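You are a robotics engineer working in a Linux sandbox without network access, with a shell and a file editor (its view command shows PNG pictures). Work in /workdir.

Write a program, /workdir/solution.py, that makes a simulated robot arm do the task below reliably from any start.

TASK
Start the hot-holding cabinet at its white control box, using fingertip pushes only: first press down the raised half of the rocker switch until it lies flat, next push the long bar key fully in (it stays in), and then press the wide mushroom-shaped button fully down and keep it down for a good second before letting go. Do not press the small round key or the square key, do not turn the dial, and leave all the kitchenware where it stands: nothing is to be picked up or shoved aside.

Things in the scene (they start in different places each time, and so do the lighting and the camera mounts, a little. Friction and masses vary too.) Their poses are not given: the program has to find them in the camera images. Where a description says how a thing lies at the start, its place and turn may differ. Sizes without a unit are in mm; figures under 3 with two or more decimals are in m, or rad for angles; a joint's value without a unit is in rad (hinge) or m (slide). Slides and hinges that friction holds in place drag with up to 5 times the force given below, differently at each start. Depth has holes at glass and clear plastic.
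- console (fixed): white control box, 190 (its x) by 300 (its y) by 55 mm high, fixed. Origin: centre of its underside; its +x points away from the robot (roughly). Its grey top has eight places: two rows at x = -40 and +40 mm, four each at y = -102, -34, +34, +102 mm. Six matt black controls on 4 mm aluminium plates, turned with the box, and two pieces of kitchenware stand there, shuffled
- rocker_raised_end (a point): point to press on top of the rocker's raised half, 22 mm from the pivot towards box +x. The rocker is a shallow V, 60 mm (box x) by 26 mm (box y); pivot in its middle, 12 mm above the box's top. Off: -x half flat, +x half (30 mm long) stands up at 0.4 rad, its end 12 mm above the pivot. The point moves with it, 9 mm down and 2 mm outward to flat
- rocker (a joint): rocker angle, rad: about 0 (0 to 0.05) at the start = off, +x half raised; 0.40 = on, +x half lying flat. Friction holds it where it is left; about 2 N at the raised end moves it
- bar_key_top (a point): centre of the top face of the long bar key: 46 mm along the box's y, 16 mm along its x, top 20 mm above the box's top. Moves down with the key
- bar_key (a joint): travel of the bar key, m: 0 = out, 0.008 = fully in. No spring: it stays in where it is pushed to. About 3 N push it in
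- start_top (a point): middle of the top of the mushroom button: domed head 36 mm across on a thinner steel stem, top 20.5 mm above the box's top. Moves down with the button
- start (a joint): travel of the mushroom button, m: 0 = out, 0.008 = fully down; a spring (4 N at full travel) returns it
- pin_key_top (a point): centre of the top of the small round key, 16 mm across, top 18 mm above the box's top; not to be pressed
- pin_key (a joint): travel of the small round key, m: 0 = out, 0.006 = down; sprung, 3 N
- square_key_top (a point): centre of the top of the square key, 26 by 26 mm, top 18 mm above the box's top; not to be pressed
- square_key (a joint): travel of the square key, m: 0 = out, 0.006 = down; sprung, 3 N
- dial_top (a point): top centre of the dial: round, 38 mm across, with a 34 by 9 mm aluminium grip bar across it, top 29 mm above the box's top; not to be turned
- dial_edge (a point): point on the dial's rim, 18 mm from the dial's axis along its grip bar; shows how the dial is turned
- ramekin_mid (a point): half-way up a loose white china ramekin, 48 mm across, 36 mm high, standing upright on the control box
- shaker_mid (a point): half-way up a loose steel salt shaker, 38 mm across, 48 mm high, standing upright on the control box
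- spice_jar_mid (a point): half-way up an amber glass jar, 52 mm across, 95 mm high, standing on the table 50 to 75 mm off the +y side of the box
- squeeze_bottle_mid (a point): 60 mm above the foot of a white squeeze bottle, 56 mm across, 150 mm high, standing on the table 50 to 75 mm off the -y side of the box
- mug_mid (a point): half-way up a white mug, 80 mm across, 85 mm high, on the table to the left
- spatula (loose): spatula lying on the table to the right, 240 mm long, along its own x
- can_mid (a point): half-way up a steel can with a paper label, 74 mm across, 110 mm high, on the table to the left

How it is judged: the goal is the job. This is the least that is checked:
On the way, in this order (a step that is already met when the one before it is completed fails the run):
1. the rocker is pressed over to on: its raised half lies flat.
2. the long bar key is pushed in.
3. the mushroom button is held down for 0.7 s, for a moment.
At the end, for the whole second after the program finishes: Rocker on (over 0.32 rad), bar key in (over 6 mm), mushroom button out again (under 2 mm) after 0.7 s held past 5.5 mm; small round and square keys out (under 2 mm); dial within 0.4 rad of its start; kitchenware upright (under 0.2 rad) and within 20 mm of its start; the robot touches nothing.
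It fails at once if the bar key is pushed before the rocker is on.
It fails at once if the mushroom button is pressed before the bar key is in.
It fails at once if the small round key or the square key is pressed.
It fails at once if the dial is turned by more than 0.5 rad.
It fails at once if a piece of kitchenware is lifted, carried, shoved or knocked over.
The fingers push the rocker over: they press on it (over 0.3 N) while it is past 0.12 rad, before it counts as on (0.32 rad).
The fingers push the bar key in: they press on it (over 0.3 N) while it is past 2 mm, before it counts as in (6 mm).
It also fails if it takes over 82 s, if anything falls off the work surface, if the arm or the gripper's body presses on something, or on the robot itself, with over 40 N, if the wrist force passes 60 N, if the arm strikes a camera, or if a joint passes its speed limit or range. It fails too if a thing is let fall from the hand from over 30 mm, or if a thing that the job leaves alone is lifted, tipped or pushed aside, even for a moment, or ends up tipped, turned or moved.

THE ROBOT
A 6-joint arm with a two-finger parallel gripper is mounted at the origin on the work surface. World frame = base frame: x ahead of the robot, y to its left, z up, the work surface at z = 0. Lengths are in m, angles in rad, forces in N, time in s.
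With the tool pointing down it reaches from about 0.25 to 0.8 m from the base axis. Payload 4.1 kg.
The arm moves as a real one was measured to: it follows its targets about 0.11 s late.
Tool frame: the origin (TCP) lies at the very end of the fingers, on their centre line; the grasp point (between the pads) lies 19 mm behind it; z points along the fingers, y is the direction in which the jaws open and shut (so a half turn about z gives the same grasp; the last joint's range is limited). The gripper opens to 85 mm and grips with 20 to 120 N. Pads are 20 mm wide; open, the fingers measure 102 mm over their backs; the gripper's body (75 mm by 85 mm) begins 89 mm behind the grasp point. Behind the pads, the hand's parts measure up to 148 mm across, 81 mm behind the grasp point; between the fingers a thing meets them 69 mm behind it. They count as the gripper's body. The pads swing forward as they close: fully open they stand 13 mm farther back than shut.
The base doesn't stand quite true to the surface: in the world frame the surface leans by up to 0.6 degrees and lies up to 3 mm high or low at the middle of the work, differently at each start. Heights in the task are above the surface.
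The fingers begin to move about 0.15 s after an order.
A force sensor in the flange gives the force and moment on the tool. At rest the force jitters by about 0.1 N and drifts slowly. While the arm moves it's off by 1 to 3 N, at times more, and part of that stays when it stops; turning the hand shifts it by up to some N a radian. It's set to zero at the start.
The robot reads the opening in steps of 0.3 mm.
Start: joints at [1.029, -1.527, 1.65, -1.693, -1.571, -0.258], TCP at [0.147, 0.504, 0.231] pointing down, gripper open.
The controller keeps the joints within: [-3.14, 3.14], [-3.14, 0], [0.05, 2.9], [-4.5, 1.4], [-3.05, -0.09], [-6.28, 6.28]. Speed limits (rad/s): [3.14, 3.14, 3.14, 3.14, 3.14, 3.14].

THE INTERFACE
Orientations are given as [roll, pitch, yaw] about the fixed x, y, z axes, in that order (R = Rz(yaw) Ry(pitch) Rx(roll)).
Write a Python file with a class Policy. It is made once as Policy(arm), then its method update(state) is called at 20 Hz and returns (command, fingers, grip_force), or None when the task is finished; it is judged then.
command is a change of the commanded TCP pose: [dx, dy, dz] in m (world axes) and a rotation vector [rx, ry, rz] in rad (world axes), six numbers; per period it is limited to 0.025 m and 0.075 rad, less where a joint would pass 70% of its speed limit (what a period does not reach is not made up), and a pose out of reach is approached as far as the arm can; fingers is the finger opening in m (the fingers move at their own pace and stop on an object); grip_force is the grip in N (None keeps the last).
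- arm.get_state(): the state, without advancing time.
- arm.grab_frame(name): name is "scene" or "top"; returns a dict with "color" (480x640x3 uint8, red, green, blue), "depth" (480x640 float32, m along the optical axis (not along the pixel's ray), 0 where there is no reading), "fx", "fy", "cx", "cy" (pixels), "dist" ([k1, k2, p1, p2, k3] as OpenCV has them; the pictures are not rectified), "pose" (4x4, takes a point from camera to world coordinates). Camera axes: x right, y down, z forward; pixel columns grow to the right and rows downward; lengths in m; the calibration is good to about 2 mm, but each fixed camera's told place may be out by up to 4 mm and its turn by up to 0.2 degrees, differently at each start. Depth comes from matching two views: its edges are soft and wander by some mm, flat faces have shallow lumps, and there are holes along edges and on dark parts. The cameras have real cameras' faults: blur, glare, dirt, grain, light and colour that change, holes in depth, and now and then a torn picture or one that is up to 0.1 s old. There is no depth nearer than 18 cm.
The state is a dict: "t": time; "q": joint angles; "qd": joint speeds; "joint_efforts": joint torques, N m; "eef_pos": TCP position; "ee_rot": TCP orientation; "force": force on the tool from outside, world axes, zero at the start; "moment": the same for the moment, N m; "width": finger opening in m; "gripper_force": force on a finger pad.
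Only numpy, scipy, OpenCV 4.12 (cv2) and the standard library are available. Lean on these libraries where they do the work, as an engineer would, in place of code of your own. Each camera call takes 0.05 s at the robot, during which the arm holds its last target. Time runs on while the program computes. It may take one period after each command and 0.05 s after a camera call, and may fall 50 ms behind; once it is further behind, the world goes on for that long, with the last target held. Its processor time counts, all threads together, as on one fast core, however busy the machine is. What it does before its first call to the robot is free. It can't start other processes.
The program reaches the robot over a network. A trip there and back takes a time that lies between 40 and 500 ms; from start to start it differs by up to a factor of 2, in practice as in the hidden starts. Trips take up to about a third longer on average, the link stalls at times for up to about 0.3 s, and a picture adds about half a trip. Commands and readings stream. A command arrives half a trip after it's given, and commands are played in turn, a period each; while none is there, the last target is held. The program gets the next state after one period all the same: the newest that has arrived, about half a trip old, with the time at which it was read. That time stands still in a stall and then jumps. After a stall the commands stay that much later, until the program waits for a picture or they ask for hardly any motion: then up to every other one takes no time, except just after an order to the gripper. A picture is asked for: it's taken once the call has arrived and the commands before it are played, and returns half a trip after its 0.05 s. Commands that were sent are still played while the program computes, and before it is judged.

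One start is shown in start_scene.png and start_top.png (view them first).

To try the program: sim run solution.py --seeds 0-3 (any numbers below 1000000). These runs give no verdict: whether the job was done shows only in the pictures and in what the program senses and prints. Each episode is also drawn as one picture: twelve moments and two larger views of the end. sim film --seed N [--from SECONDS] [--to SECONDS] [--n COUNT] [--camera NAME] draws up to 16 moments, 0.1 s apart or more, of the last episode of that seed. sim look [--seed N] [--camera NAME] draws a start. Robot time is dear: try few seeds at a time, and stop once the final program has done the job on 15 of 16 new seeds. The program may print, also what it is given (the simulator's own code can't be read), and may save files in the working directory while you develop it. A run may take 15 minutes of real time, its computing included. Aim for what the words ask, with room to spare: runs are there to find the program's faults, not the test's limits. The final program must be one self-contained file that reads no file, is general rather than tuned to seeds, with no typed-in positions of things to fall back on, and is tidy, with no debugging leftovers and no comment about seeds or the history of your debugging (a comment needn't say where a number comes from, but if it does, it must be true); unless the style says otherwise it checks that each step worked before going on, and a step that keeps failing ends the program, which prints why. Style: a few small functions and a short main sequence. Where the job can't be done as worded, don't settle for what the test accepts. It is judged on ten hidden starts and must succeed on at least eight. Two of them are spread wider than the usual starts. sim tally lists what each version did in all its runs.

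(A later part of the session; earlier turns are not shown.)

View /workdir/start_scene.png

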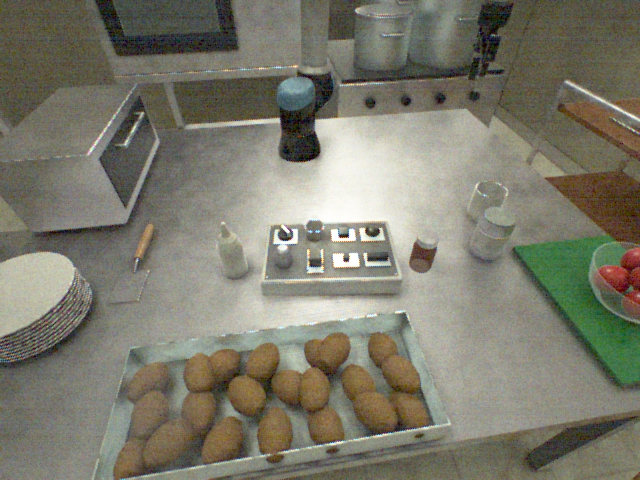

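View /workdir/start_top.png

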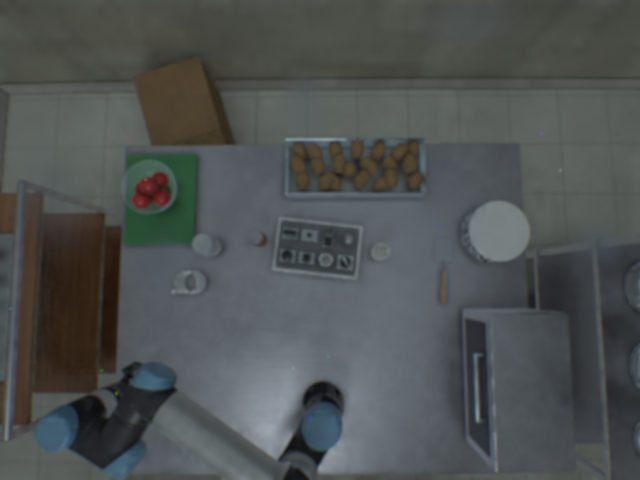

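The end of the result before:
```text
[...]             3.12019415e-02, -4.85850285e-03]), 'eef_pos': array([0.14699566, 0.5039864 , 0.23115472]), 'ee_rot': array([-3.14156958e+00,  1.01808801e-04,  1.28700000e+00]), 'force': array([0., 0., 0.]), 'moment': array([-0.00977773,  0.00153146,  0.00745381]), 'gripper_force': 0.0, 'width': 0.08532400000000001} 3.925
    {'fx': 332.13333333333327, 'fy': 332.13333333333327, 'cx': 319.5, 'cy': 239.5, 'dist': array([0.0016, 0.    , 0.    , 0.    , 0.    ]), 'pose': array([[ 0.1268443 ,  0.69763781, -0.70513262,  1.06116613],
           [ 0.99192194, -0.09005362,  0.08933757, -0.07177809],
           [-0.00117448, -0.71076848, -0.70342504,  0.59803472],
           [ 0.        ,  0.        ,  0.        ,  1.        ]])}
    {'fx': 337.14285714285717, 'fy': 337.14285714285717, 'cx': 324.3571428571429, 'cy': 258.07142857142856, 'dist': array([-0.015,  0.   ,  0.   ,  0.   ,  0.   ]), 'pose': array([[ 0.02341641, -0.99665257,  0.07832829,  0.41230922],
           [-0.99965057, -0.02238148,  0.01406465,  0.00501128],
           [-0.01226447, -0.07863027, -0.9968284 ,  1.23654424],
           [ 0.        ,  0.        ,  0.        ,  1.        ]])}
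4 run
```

```bash
cd /workdir; mv data/c_81735421.pkl data/s0.pkl; mv data/c_94609730.pkl data/s1.pkl; mv data/c_87339783.pkl data/s2.pkl; mv data/c_127131468.pkl data/s3.pkl; ls pics
cat > v1.py <<'E'
import pickle,numpy as np,cv2
def proj(f,P):
    T=np.linalg.inv(f['pose']);p=T[:3,:3]@P+T[:3,3];return int(p[0]/p[2]*f['fx']+f['cx']),int(p[1]/p[2]*f['fy']+f['cy'])
for n,(w,h,k) in dict(scene=(110,65,4),top=(73,50,6)).items():
  rows=[]
  for s in range(4):
    fr,st=pickle.load(open(f'data/s{s}.pkl','rb'));F=fr[n];f=F[0]
    c=np.mean([x['color'] for x in F],0).astype(np.uint8)[...,::-1]
    D=np.array([x['depth'] for x in F]);d=D.sum(0)/np.maximum((D>0).sum(0),1)
    v,u=np.mgrid[:480,:640];P=np.dstack([(u-f['cx'])/f['fx']*d,(v-f['cy'])/f['fy']*d,d])@f['pose'][:3,:3].T+f['pose'][:3,3]
    z=cv2.applyColorMap(np.clip((P[...,2]+.01)/.12*255,0,255).astype(np.uint8),cv2.COLORMAP_TURBO);z[d==0]=0
    a,b=proj(f,np.array([.55,0,.055]))
    rows.append(np.hstack([cv2.resize(i[b-h:b+h,a-w:a+w],None,fx=k,fy=k,interpolation=cv2.INTER_CUBIC) for i in (c,z)]))
  cv2.imwrite(f'v_{n}.png',np.vstack(rows))
E
python3 v1.py
```

View /workdir/v_scene.png

View /workdir/v_top.png

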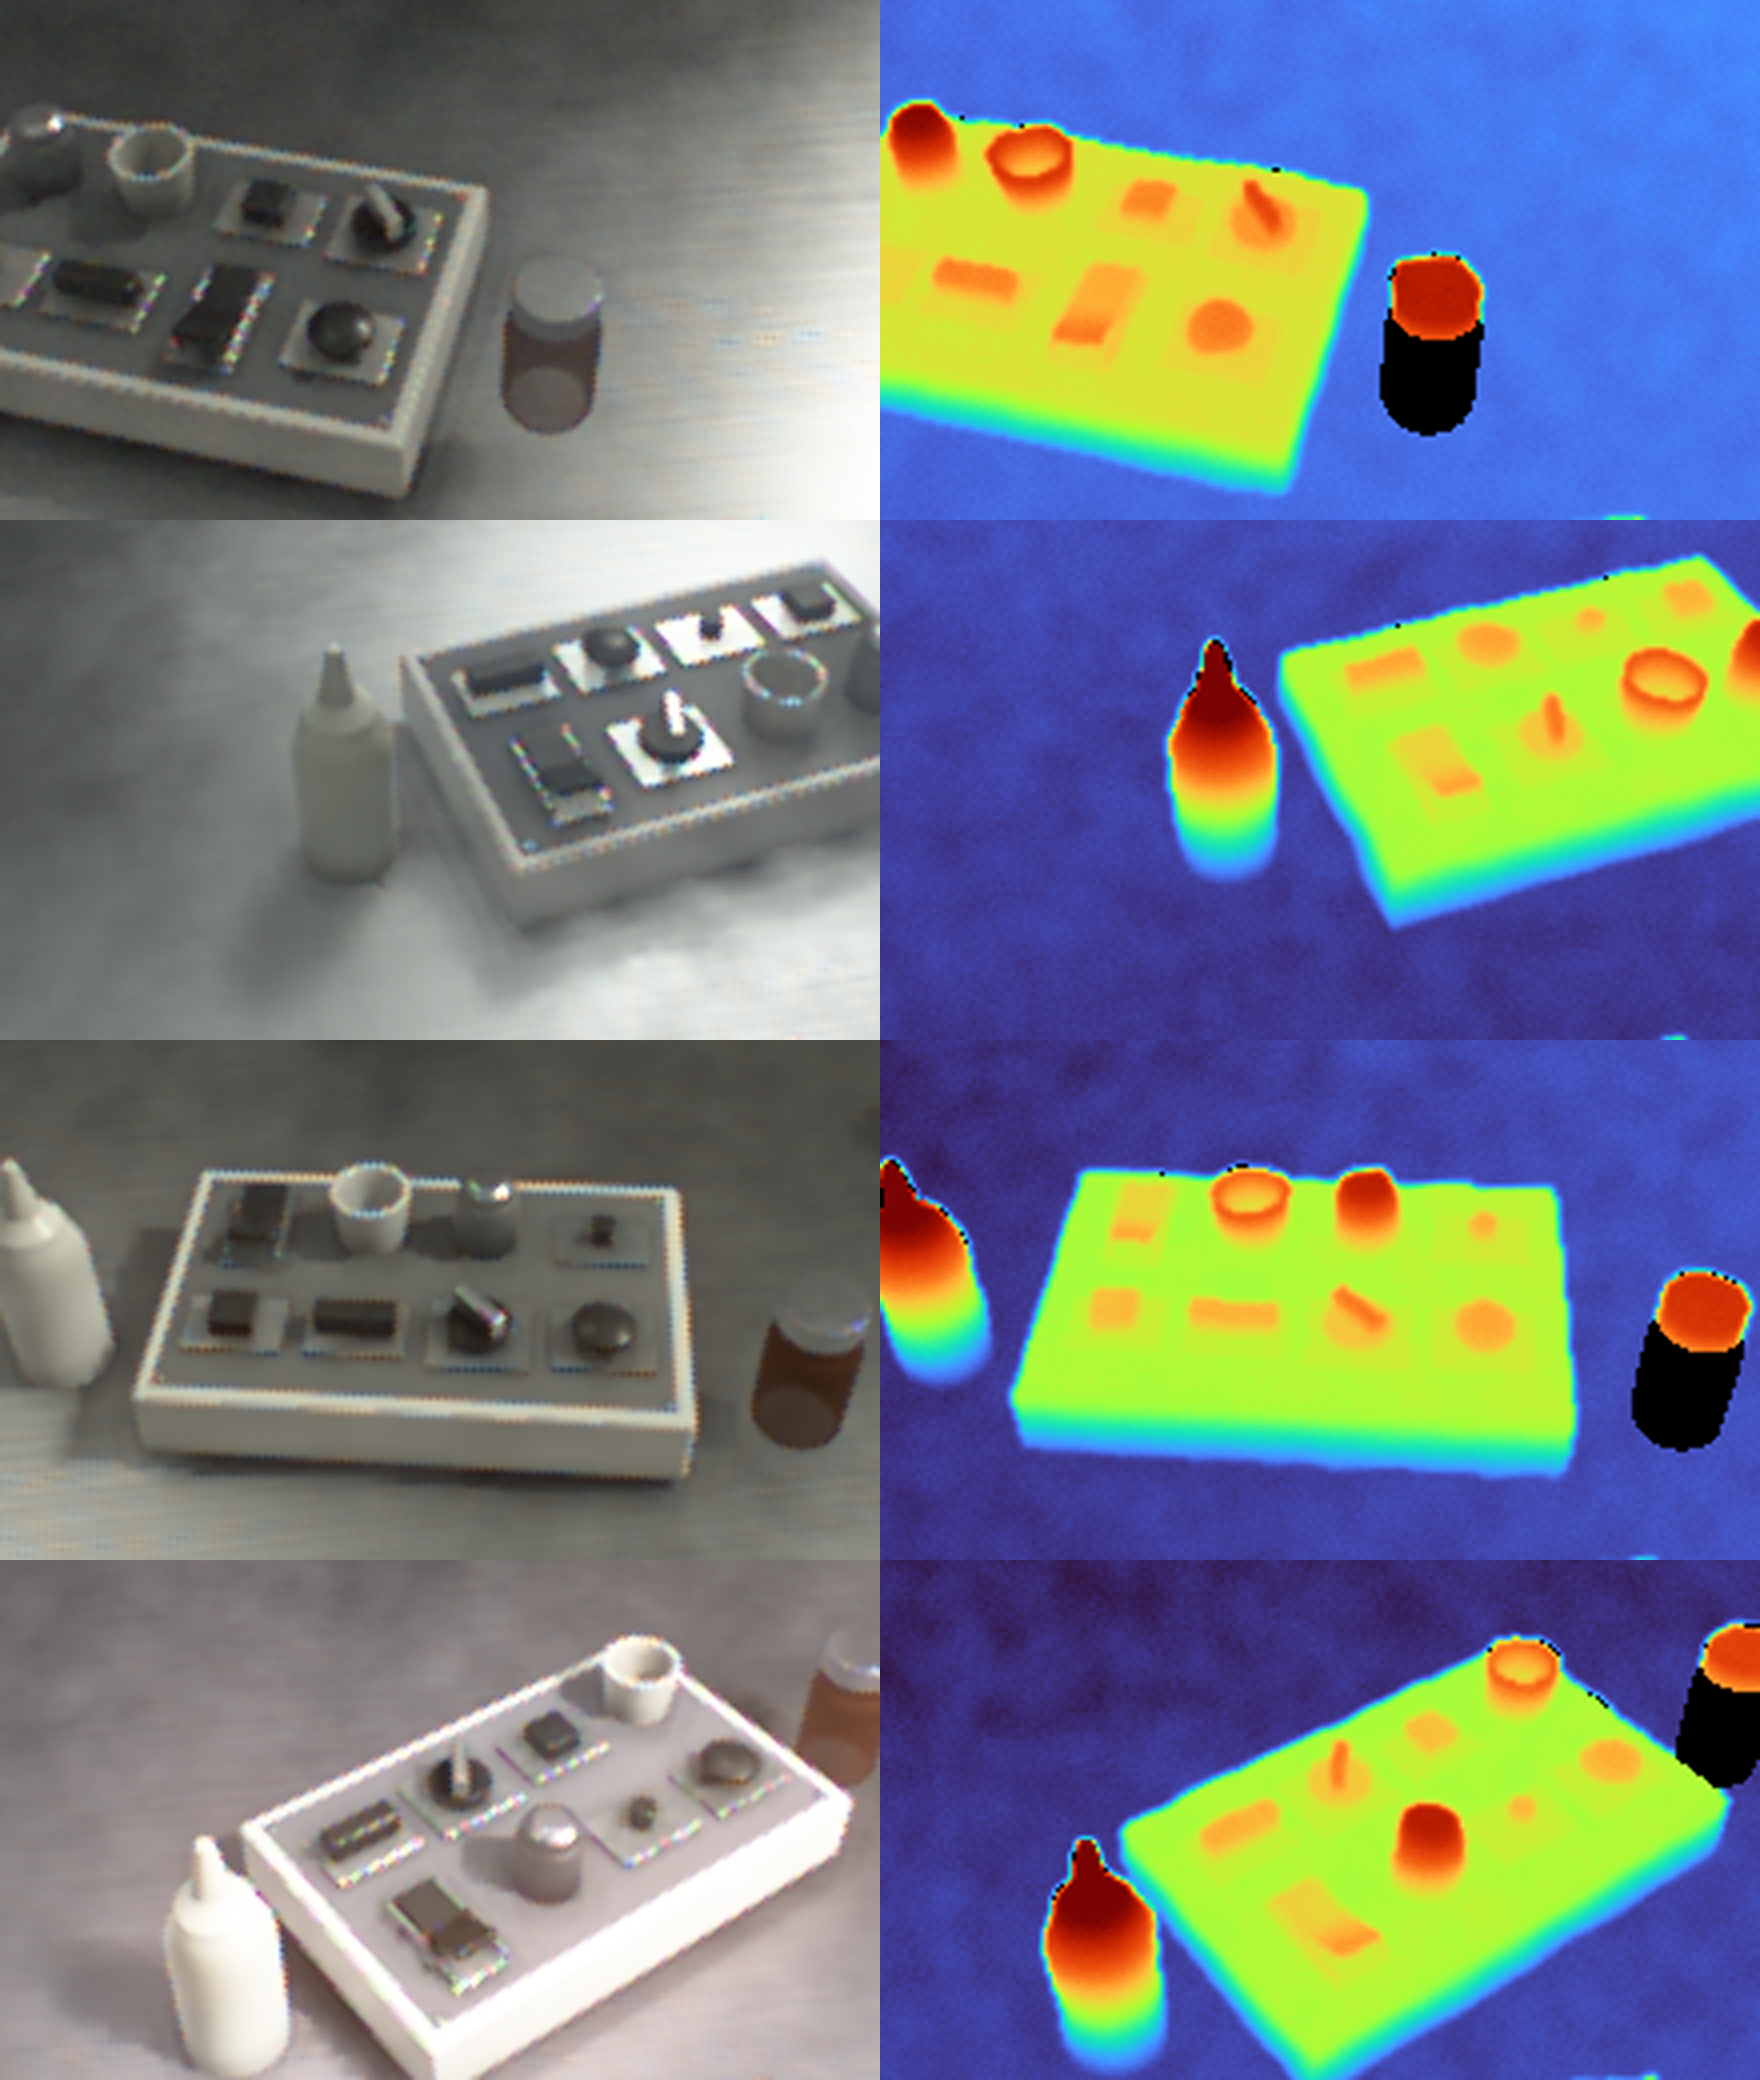

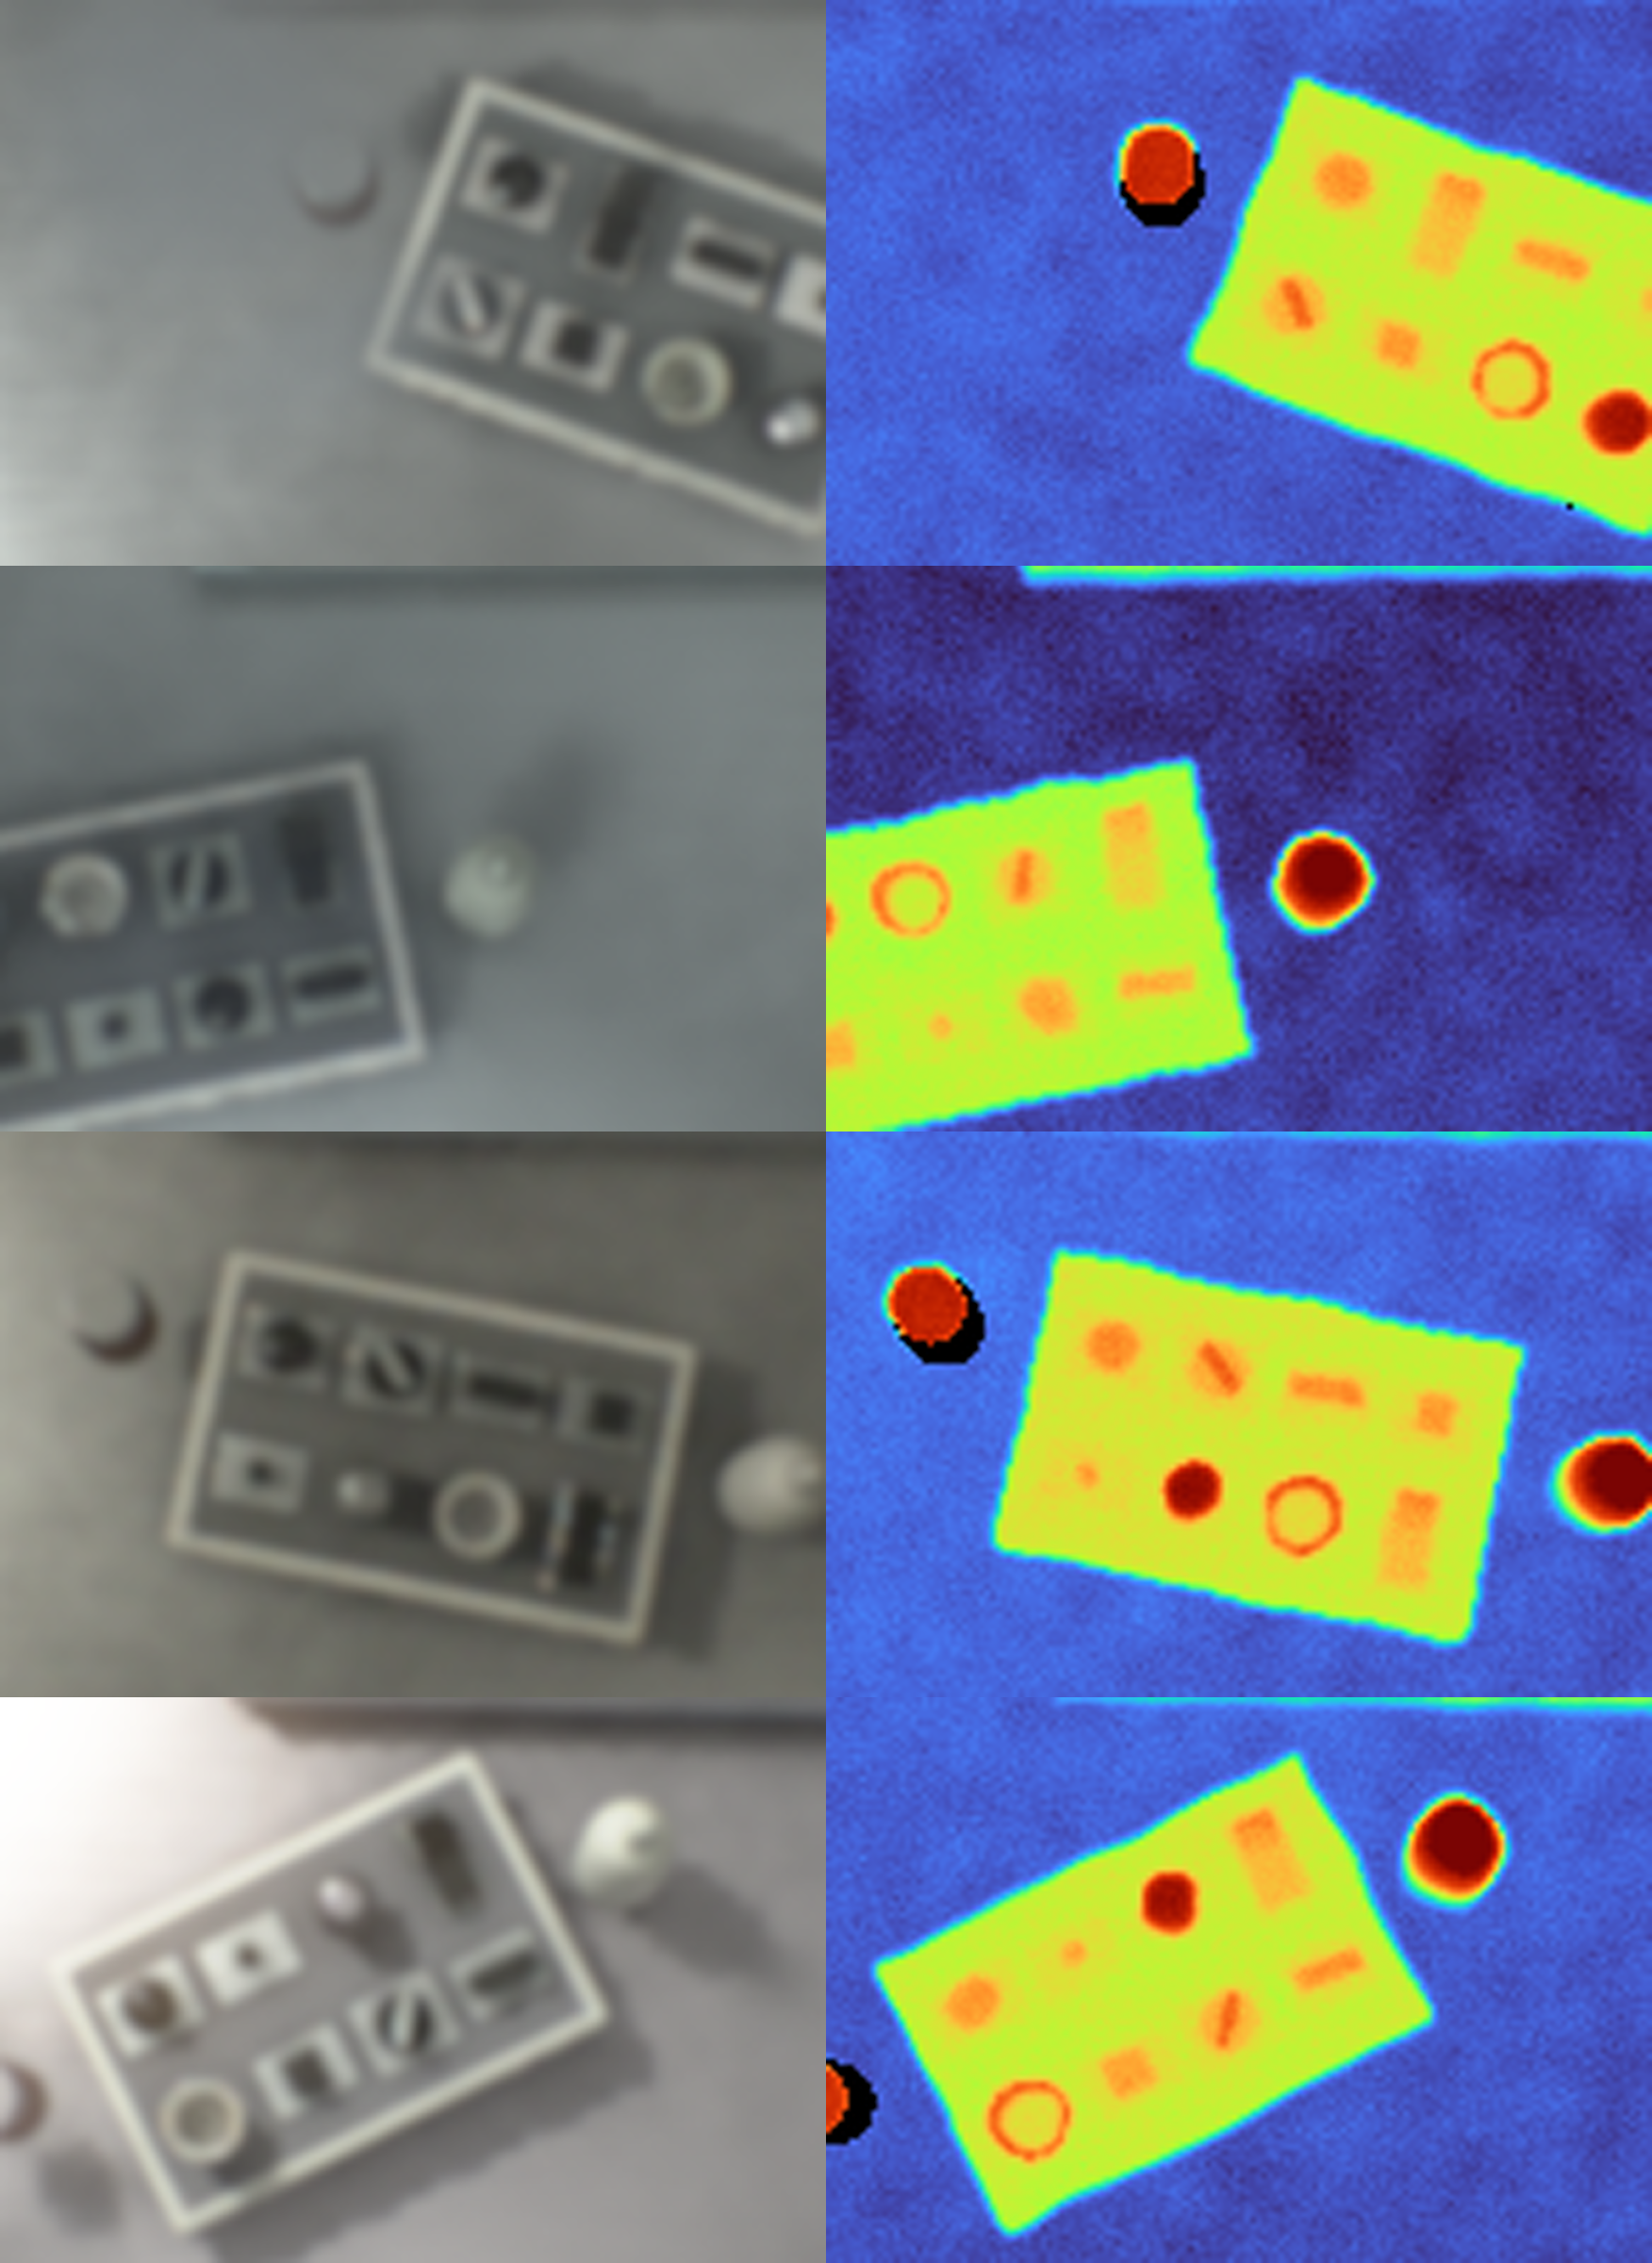

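```bash
cd /workdir; cat > p1.py <<'E'
import pickle,numpy as np,cv2,time
from scipy.interpolate import griddata
from scipy import ndimage
from scipy.optimize import least_squares
def cloud(F):
    f=F[0];D=np.ma.masked_equal([x['depth'] for x in F],0);d=np.ma.median(D,0).filled(np.nan)
    K=np.array([[f['fx'],0,f['cx']],[0,f['fy'],f['cy']],[0,0,1]])
    v,u=np.indices(d.shape);r=cv2.undistortPoints(np.dstack([u,v]).reshape(-1,1,2).astype(np.float32),K,f['dist']).reshape(480,640,2)
    return np.dstack([r*d[...,None],d])@f['pose'][:3,:3].T+f['pose'][:3,3]
def plane(p):
    A=np.c_[p[:,:2],np.ones(len(p))]
    return least_squares(lambda c:A@c-p[:,2],[0,0,np.median(p[:,2])],loss='cauchy',f_scale=.001).x
rows=[]
for s in range(4):
    fr,st=pickle.load(open(f'data/s{s}.pkl','rb'));row=[]
    for n in fr:
        P=cloud(fr[n]);z=P[...,2];R=np.hypot(P[...,0],P[...,1])
        m=(abs(z)<.015)&(R<.85)&(P[...,0]>.2);c=plane(P[m][::10]);h=z-P[...,:2]@c[:2]-c[2]
        m=ndimage.binary_opening((abs(h-.056)<.007)&(R<.9),iterations=2);L,k=ndimage.label(m)
        i=np.argmax(np.bincount(L.ravel())[1:])+1;p=P[L==i]
        ctr,sz,a=cv2.minAreaRect(p[:,:2].astype(np.float32));a=np.radians(a+(90 if sz[0]>sz[1] else 0));a=(a+np.pi/2)%np.pi-np.pi/2
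        c2=plane(p)
        print(s,n,np.round(ctr,4),np.round(sz,4),round(a,3),'table',c[:2].round(4),round(c@[*ctr,1],4),'top',c2[:2].round(4),round(c2@[*ctr,1],4), 'noise',np.median(np.std([x['depth'] for x in fr[n]],0)[L==i]))
        q=(P[...,:2]-ctr)@np.array([[np.cos(a),-np.sin(a)],[np.sin(a),np.cos(a)]]);h=z-P[...,:2]@c2[:2]-c2[2]
        m=(abs(q[...,0])<.11)&(abs(q[...,1])<.165)
        X,Y=np.mgrid[.105:-.105:-.0004,.16:-.16:-.0004]
        H=griddata(q[m],h[m],(X,Y),'nearest')
        im=cv2.applyColorMap(np.clip((H+.004)/.036*255,0,255).astype(np.uint8),cv2.COLORMAP_TURBO)
        for x in(-.04,.04):
            for y in(-.102,-.034,.034,.102):cv2.drawMarker(im,(int((.16-y)/.0004),int((.105-x)/.0004)),(255,255,255))
        row.append(im)
    rows.append(np.hstack(row))
cv2.imwrite('v.png',np.vstack(rows))
E
python3 p1.py
```

View /workdir/v.png

```text
0 scene [ 0.5307 -0.1414] [0.3002 0.1937] -0.363 table [-0.0033  0.0079] 0.0052 top [-0.0049  0.0084] 0.0607 noise 0.0011702443
0 top [ 0.5386 -0.1391] [0.2959 0.1875] -0.358 table [0.0003 0.0065] 0.0012 top [0.003  0.0041] 0.0566 noise 0.002014153
1 scene [0.4949 0.1542] [0.1932 0.2994] 0.18 table [-0.0072  0.0016] -0.0022 top [-0.0131  0.0017] 0.0533 noise 0.0012571432
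1 top [0.4934 0.1618] [0.1879 0.2935] 0.183 table [-0.0086  0.0033] -0.0026 top [-0.0134  0.0011] 0.0534 noise 0.0020900974
2 scene [ 0.5292 -0.0101] [0.2963 0.1939] -0.183 table [0.0028 0.0107] -0.0024 top [0.0017 0.0111] 0.0531 noise 0.0012101389
2 top [ 0.5354 -0.0109] [0.2948 0.1889] -0.175 table [0.0047 0.0067] 0.0036 top [0.0009 0.0091] 0.0591 noise 0.0020841355
3 scene [0.5442 0.0609] [0.1928 0.3021] 0.489 table [0.0115 0.0018] -0.0028 top [0.005  0.0013] 0.0526 noise 0.0011963635
3 top [0.544 0.057] [0.1847 0.2957] 0.503 table [0.0105 0.0006] 0.002 top [ 0.0086 -0.0006] 0.0574 noise 0.0020628595
```

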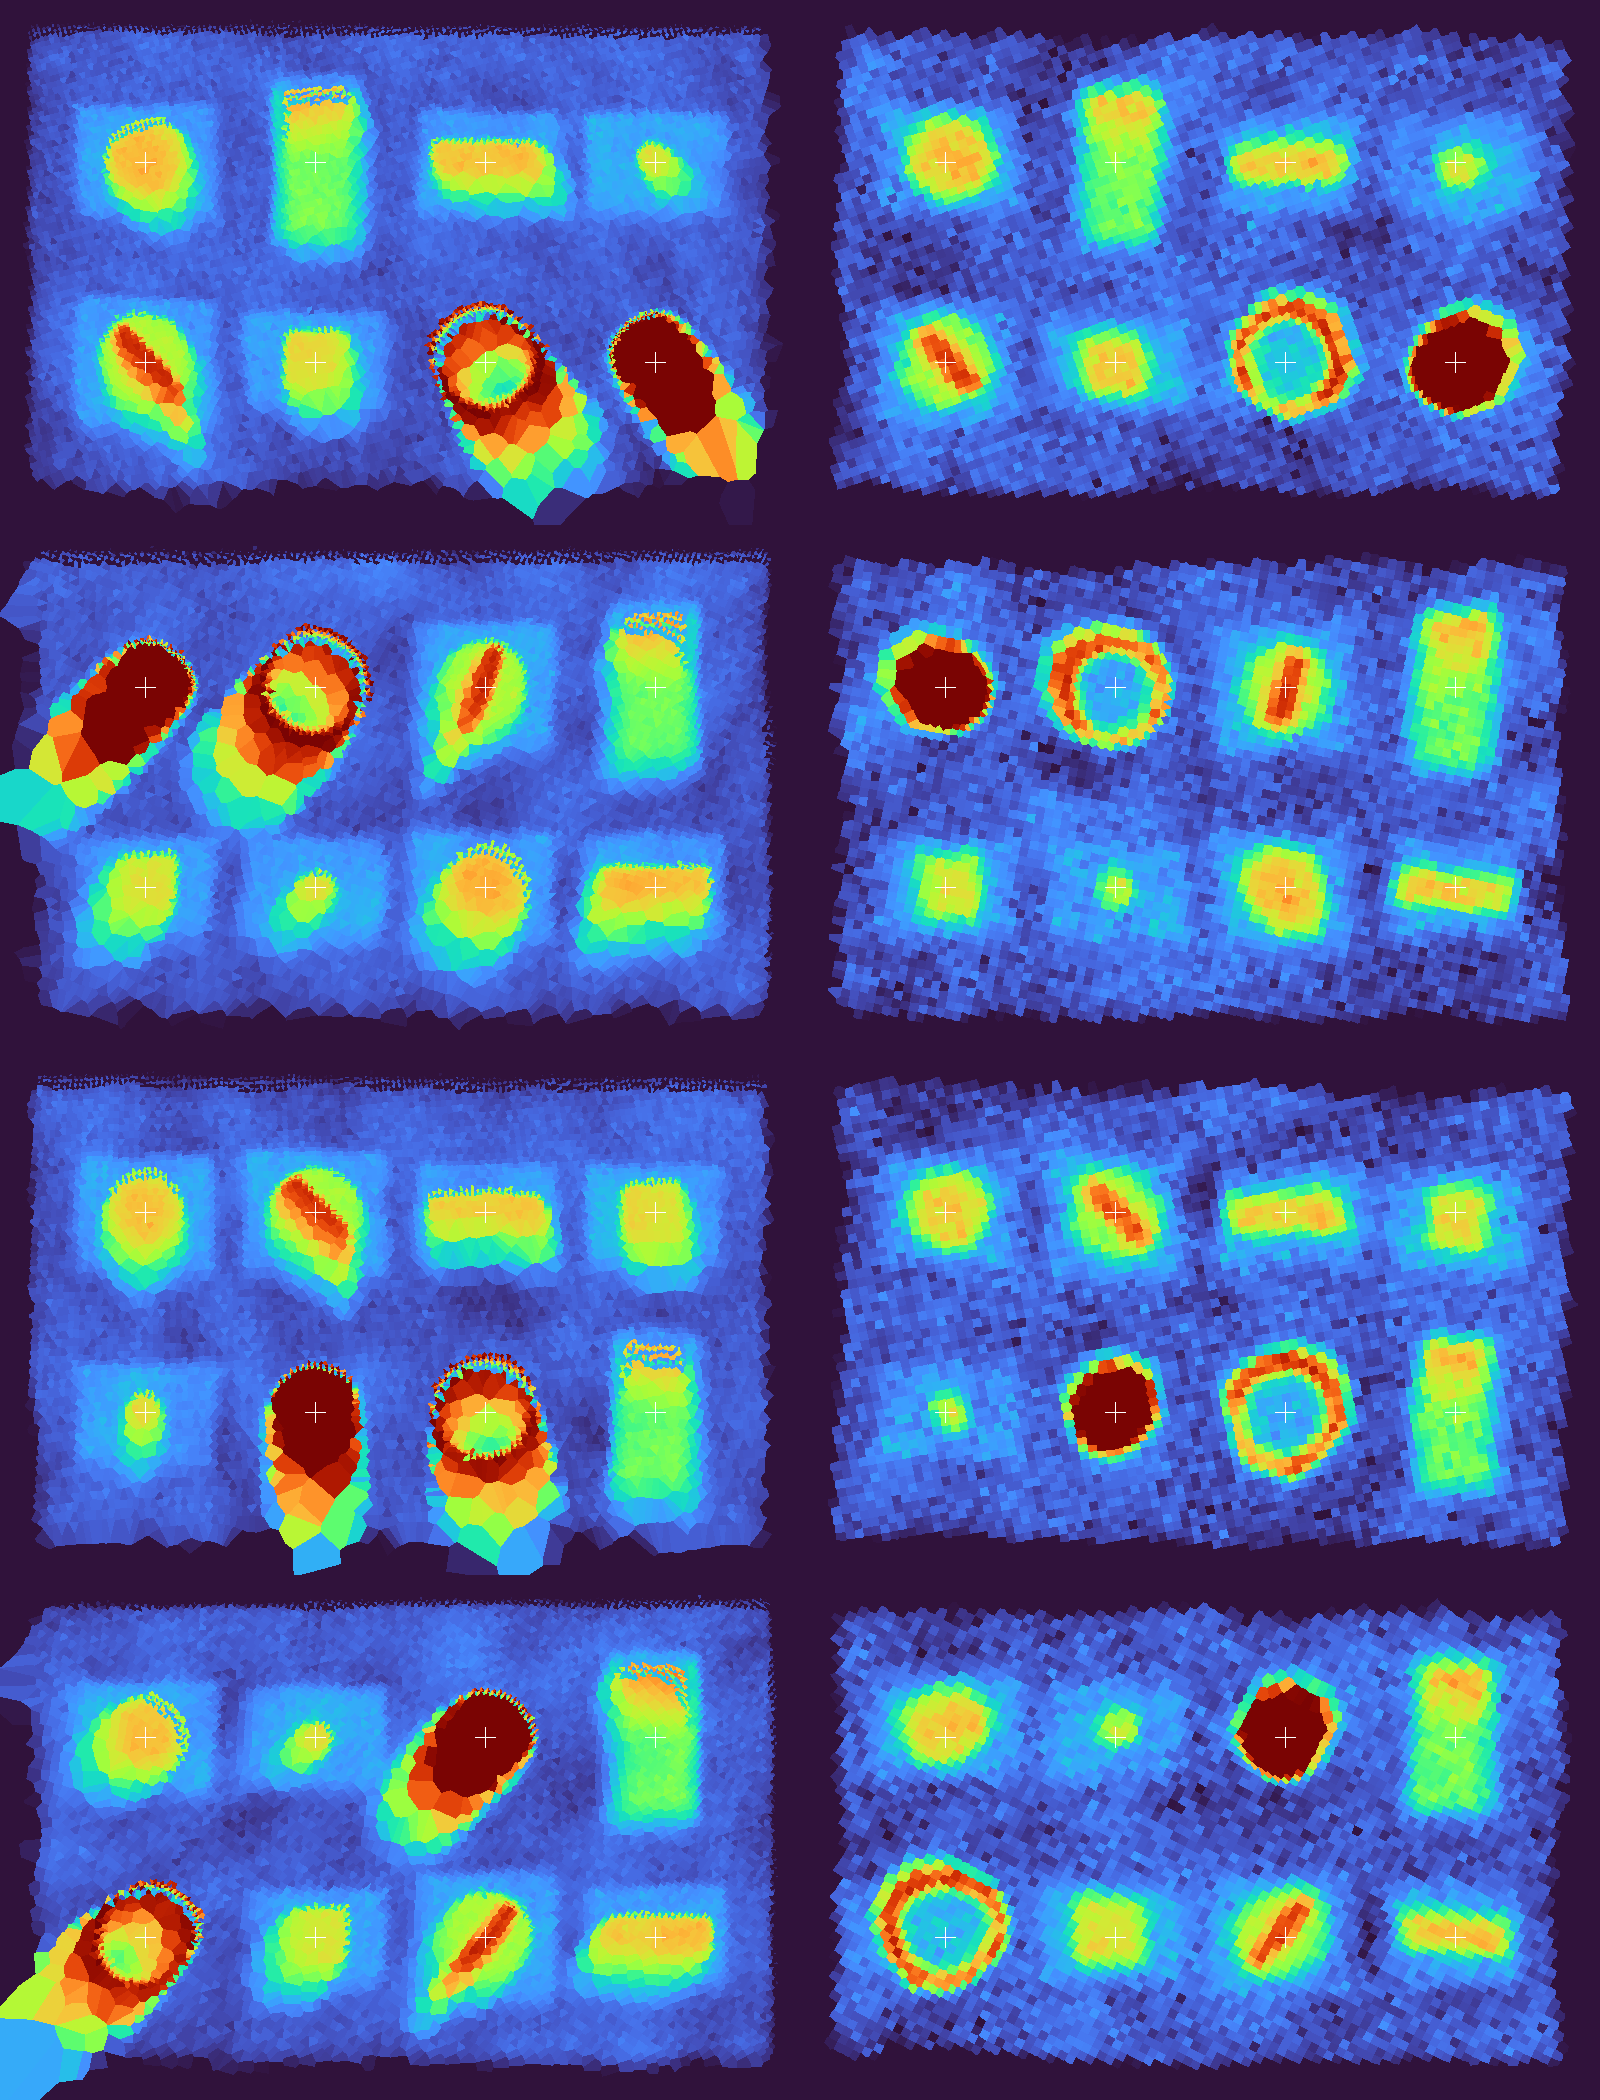

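```bash
cd /workdir; cat > solution.py <<'E'
"""Start the hot-holding cabinet: push the rocker, the bar key, then the mushroom button.

The box and its controls are found in the depth pictures of both cameras. Each control
is pushed with the shut fingertips until the wrist feels its end stop. Units: m, rad, N, s.
"""
from collections import namedtuple

import cv2
import numpy as np
from scipy import ndimage
from scipy.optimize import least_squares, linear_sum_assignment
from scipy.spatial.transform import Rotation

PERIOD = 0.05
CAMERAS = ("scene", "top")
TRIES = 3
GRIP_FORCE = 60.0

BOX_SIZE = np.array([0.190, 0.300])
BOX_HEIGHT = 0.055
PLACES = np.array([(x, y) for x in (-0.04, 0.04) for y in (-0.102, -0.034, 0.034, 0.102)])
CELL = 0.001        # grid step of the height templates
HALF_PLACE = 32     # half the width of a template, in cells

TRAVEL_HEIGHT = 0.080   # above the box's top, clear of the kitchenware on it

Box = namedtuple("Box", "origin turn")   # centre of the box's top, and its orientation


class Failure(Exception):
    """A step did not work."""


# ---------------------------------------------------------------- seeing

def grab_cloud(arm, camera, count):
    """World point per pixel, from the median of some depth pictures; NaN in holes."""
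    frames = [arm.grab_frame(camera) for _ in range(count)]
    depth = np.ma.median(np.ma.masked_equal([f["depth"] for f in frames], 0), axis=0).filled(np.nan)
    f = frames[0]
    matrix = np.array([[f["fx"], 0, f["cx"]], [0, f["fy"], f["cy"]], [0, 0, 1]])
    pixels = np.dstack(np.indices(depth.shape, dtype=np.float32)[::-1])
    rays = cv2.undistortPoints(pixels.reshape(-1, 1, 2), matrix, np.asarray(f["dist"]))
    points = np.dstack([rays.reshape(pixels.shape) * depth[..., None], depth])
    return points @ f["pose"][:3, :3].T + f["pose"][:3, 3]


def fit_plane(points):
    """Robust fit of z = a x + b y + c; returns (a, b, c)."""
    points = points[::len(points) // 3000 + 1]
    design = np.c_[points[:, :2], np.ones(len(points))]
    return least_squares(lambda plane: design @ plane - points[:, 2],
                         [0, 0, np.median(points[:, 2])], loss="cauchy", f_scale=0.001).x


def find_box(cloud):
    """The box is the patch of the right size at the right height above the table."""
    in_reach = (cloud[..., 0] > 0.15) & (np.hypot(cloud[..., 0], cloud[..., 1]) < 0.95)
    on_table = in_reach & (np.abs(cloud[..., 2]) < 0.015)
    if on_table.sum() < 1000:
        raise Failure("the table is not in the depth picture")
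    table = fit_plane(cloud[on_table])
    height = cloud[..., 2] - cloud[..., :2] @ table[:2] - table[2]
    level = in_reach & (np.abs(height - BOX_HEIGHT) < 0.008)
    labels, _ = ndimage.label(ndimage.binary_opening(level, iterations=2))
    for label in 1 + np.flatnonzero(np.bincount(labels.ravel())[1:] > 1000):
        patch = cloud[labels == label]
        centre, size, angle = cv2.minAreaRect(patch[:, :2].astype(np.float32))
        if np.abs(np.sort(size) - BOX_SIZE).max() < 0.02:
            yaw = np.arctan(np.tan(np.radians(angle + 90 * (size[0] > size[1]))))
            lean = Rotation.from_rotvec([table[1], -table[0], 0])
            origin = np.array([*centre, fit_plane(patch) @ [*centre, 1]])
            return Box(origin, lean * Rotation.from_euler("z", yaw))
    raise Failure("nothing in the depth picture has the size of the control box")


def points_at(cloud, box, place):
    """The points around one place, in the box's axes, measured from that place."""
    points = (cloud.reshape(-1, 3) - box.origin) @ box.turn.as_matrix() - [*place, 0]
    return points[(np.abs(points[:, :2]) < HALF_PLACE * CELL).all(axis=1)]


def height_templates():
    """Height maps of the eight things on the box (the dial in several turns), with soft edges."""
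    x, y = np.mgrid[-HALF_PLACE:HALF_PLACE + 1, -HALF_PLACE:HALF_PLACE + 1] * CELL
    radius = np.hypot(x, y)

    def block(length, width, turn=0.0):
        along, across = x * np.cos(turn) + y * np.sin(turn), y * np.cos(turn) - x * np.sin(turn)
        return (np.abs(along) < length / 2) & (np.abs(across) < width / 2)

    plate = 0.004 * block(0.044, 0.056)
    shapes = {
        "rocker": [block(0.060, 0.026) * (0.015 + np.tan(0.4) * np.maximum(x, 0))],
        "bar key": [block(0.016, 0.046) * 0.020],
        "mushroom button": [(radius < 0.018) * (0.0205 - 0.004 * (radius / 0.018) ** 2)],
        "round key": [(radius < 0.008) * 0.018],
        "square key": [block(0.026, 0.026) * 0.018],
        "dial": [np.maximum((radius < 0.019) * 0.017, block(0.034, 0.009, turn) * 0.029)
                 for turn in np.linspace(0, np.pi, 12, endpoint=False)],
        "ramekin": [((radius > 0.019) & (radius < 0.025)) * 0.036],
        "shaker": [(radius < 0.019) * 0.046],
    }
    return {name: [ndimage.gaussian_filter(np.maximum(shape, plate), 2.0) for shape in variants]
            for name, variants in shapes.items()}


def misfit(points, variants):
    """Mean height error of the best-fitting variant of a template."""
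    cells = points[:, :2].T / CELL + HALF_PLACE
    errors = [ndimage.map_coordinates(v, cells, order=1) - points[:, 2] for v in variants]
    return np.abs(errors).mean(axis=1).min()


def survey(arm, templates):
    """Returns the box as each camera sees it, and the place of each thing on it."""
    views, cost = {}, 0
    for camera in CAMERAS:
        cloud = grab_cloud(arm, camera, 4)
        views[camera] = find_box(cloud)
        patches = [points_at(cloud, views[camera], place) for place in PLACES]
        cost += np.array([[misfit(p, variants) for p in patches] for variants in templates.values()])
    _, chosen = linear_sum_assignment(cost)
    return views, dict(zip(templates, PLACES[chosen]))


# ---------------------------------------------------------------- moving

class Policy:
    def __init__(self, arm):
        self.arm = arm
        self.templates = height_templates()
        self.state = None
        self.steps = self.main()

    def update(self, state):
        self.state = state
        try:
            return next(self.steps), 0.0, GRIP_FORCE
        except StopIteration:
            print("done")
        except Failure as failure:
            print("stopped:", failure)
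        return None

    def wait(self, seconds):
        for _ in range(round(seconds / PERIOD)):
            yield np.zeros(6)

    def shift(self, change, speed):
        count = int(np.ceil(max(1.6*np.linalg.norm(change[:3]) / speed, 1.6*np.linalg.norm(change[3:]) / 0.8, 0.3) / PERIOD))
        for share in np.diff(-np.cos(np.linspace(0, np.pi, count + 1)) / 2):
            yield share * change

    def move(self, goal, turn, speed):
        now = Rotation.from_euler("xyz", self.state["ee_rot"])
        yield from self.shift(np.r_[goal - self.state["eef_pos"], (turn * now.inv()).as_rotvec()], speed)
        yield from self.wait(0.8)

    def main(self):
        yield np.zeros(6)
        views, places = survey(self.arm, self.templates)
        box = Box(np.mean([v.origin for v in views.values()], axis=0),
                  Rotation.concatenate([v.turn for v in views.values()]).mean())
        print(box.origin, places)
        turn = box.turn * Rotation.from_euler("x", np.pi)
        first = True
        for name, dx, top, slope, stop in (("rocker", .02, .026, .3, 22), ("bar key", 0, .02, 0, 22), ("mushroom button", 0, .0205, 0, 14)):
            at = lambda h: box.origin + box.turn.apply([places[name][0] + dx, places[name][1], h])
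            if first:
                yield from self.move(np.r_[at(0)[:2], self.state["eef_pos"][2]], turn, 0.35)
            first = False
            yield from self.move(at(TRAVEL_HEIGHT), turn, 0.2)
            yield from self.move(at(top + .008), turn, 0.1)
            zero = self.state["force"][2]
            for _ in range(260):
                if self.state["force"][2] - zero > stop:
                    break
                yield np.r_[box.turn.apply([slope, 0, -1]) * 0.0025 * PERIOD, 0, 0, 0]
            yield from self.wait(1.5)
            print(name, box.turn.inv().apply(self.state["eef_pos"] - at(0)), self.state["force"], zero)
            yield from self.shift(np.array([0, 0, .065, 0, 0, 0]), .1)
            yield from self.wait(.6)
            grab_cloud(self.arm, "scene", 3)
E
cat > logtail.py <<'E'


import pickle as _pk, time as _tm
_Inner = Policy
class _Arm:
    def __init__(s, arm): s.arm=arm; s.frames=[]
    def get_state(s): return s.arm.get_state()
    def grab_frame(s, n):
        f=s.arm.grab_frame(n); s.frames.append((n,f)); return f
class Policy:
    def __init__(s, arm): s.a=_Arm(arm); s.p=_Inner(s.a); s.log=[]
    def update(s, st):
        r=s.p.update(st); s.log.append((st,None if r is None else np.array(r[0])))
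        if r is None:
            key=int(s.a.frames[0][1]['color'].sum())
            _pk.dump((s.a.frames,s.log),open(f'/workdir/data/k{key}.pkl','wb')); print('KEY',key)
        return r
E
cat > dev.sh <<'E'
cd /workdir; cat solution.py logtail.py > dev.py; sim run dev.py --seeds $1 | tee out.txt
awk '/^seed/{s=$2+0} /KEY/{print "mv data/k"$2".pkl data/r"s".pkl"}' out.txt | sh
E
cat > off.py <<'E'
import pickle,glob,sys,time,numpy as np,solution as S
from scipy.optimize import linear_sum_assignment as lsa
np.set_printoptions(precision=2,suppress=True,linewidth=150)
class A:
    def __init__(s,fr):s.fr=fr
    def grab_frame(s,n):return s.fr[n].pop(0)
def load(p):
    fr,_=pickle.load(open(p,'rb'))
    return fr if isinstance(fr,dict) else {n:[f for m,f in fr if m==n] for n in S.CAMERAS}
def margin(c):
    r,k=lsa(c);b=c[r,k].sum();m=[]
    for i in range(3):
        d=c.copy();d[i,k[i]]=1e3;m.append(d[lsa(d)].sum()-b)
    return k,np.array(m),c[r,k]
if __name__=='__main__':
  T=S.height_templates()
  for p in sys.argv[1:]:
    a=A(load(p));C=[];B=[]
    for n in S.CAMERAS:
        t=time.process_time();cl=S.grab_cloud(a,n,4);b=S.find_box(cl);B.append(b)
        P=[S.points_at(cl,b,q) for q in S.PLACES];c=1e3*np.array([[S.misfit(q,v) for q in P] for v in T.values()]);C.append(c)
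        print(p,n.ljust(5),*margin(c),round(time.process_time()-t,2))
    print('    diff',1e3*(B[0].origin-B[1].origin),1e3*(B[0].turn*B[1].turn.inv()).as_rotvec(),B[0].origin,B[0].turn.as_rotvec()[2].round(2))
E
python3 off.py data/s?.pkl
```

```text
data/s0.pkl scene [6 5 7 4 2 3 1 0] [3.57 2.49 1.44] [ 3.38  1.91  1.47  0.97  1.32  2.   10.98  5.31] 0.45
data/s0.pkl top   [6 5 7 4 2 3 1 0] [5.03 2.29 0.71] [2.96 1.59 1.62 1.5  1.52 1.9  5.22 3.2 ] 0.71
    diff [-9.46 -2.41  3.96] [ 1.15  3.6  -3.59] [ 0.53 -0.14  0.06] -0.37
data/s1.pkl scene [4 0 1 2 3 5 6 7] [3.51 2.59 0.89] [ 3.96  2.18  2.21  1.2   1.58  2.06 10.84  5.78] 0.67
data/s1.pkl top   [4 0 1 2 3 5 6 7] [5.21 2.44 0.67] [2.83 1.73 1.42 1.41 1.78 1.81 5.3  3.8 ] 0.65
    diff [ 1.3  -8.24 -0.12] [-1.46 -1.86  2.34] [0.49 0.15 0.05] 0.18
data/s2.pkl scene [0 5 7 3 4 6 1 2] [3.09 2.54 0.98] [ 4.12  2.04  1.7   1.13  1.36  1.75 10.67  5.02] 0.66
data/s2.pkl top   [0 5 7 3 4 6 1 2] [4.95 2.6  0.85] [2.9  1.7  1.82 1.58 1.41 2.41 3.85 4.18] 0.66
    diff [-7.    1.8  -5.91] [ 3.96  1.67 19.41] [ 0.53 -0.01  0.05] -0.18
data/s3.pkl scene [4 0 7 6 2 1 3 5] [3.35 2.26 1.25] [ 3.82  2.05  1.68  1.08  1.48  1.97 10.79  5.72] 0.68
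data/s3.pkl top   [4 0 7 6 2 1 3 5] [4.81 1.87 0.56] [2.78 2.01 2.23 1.61 1.53 2.3  4.53 4.34] 0.67
    diff [-1.88  4.51 -4.83] [ 1.1  -0.63 -4.24] [0.54 0.06 0.05] 0.49
```

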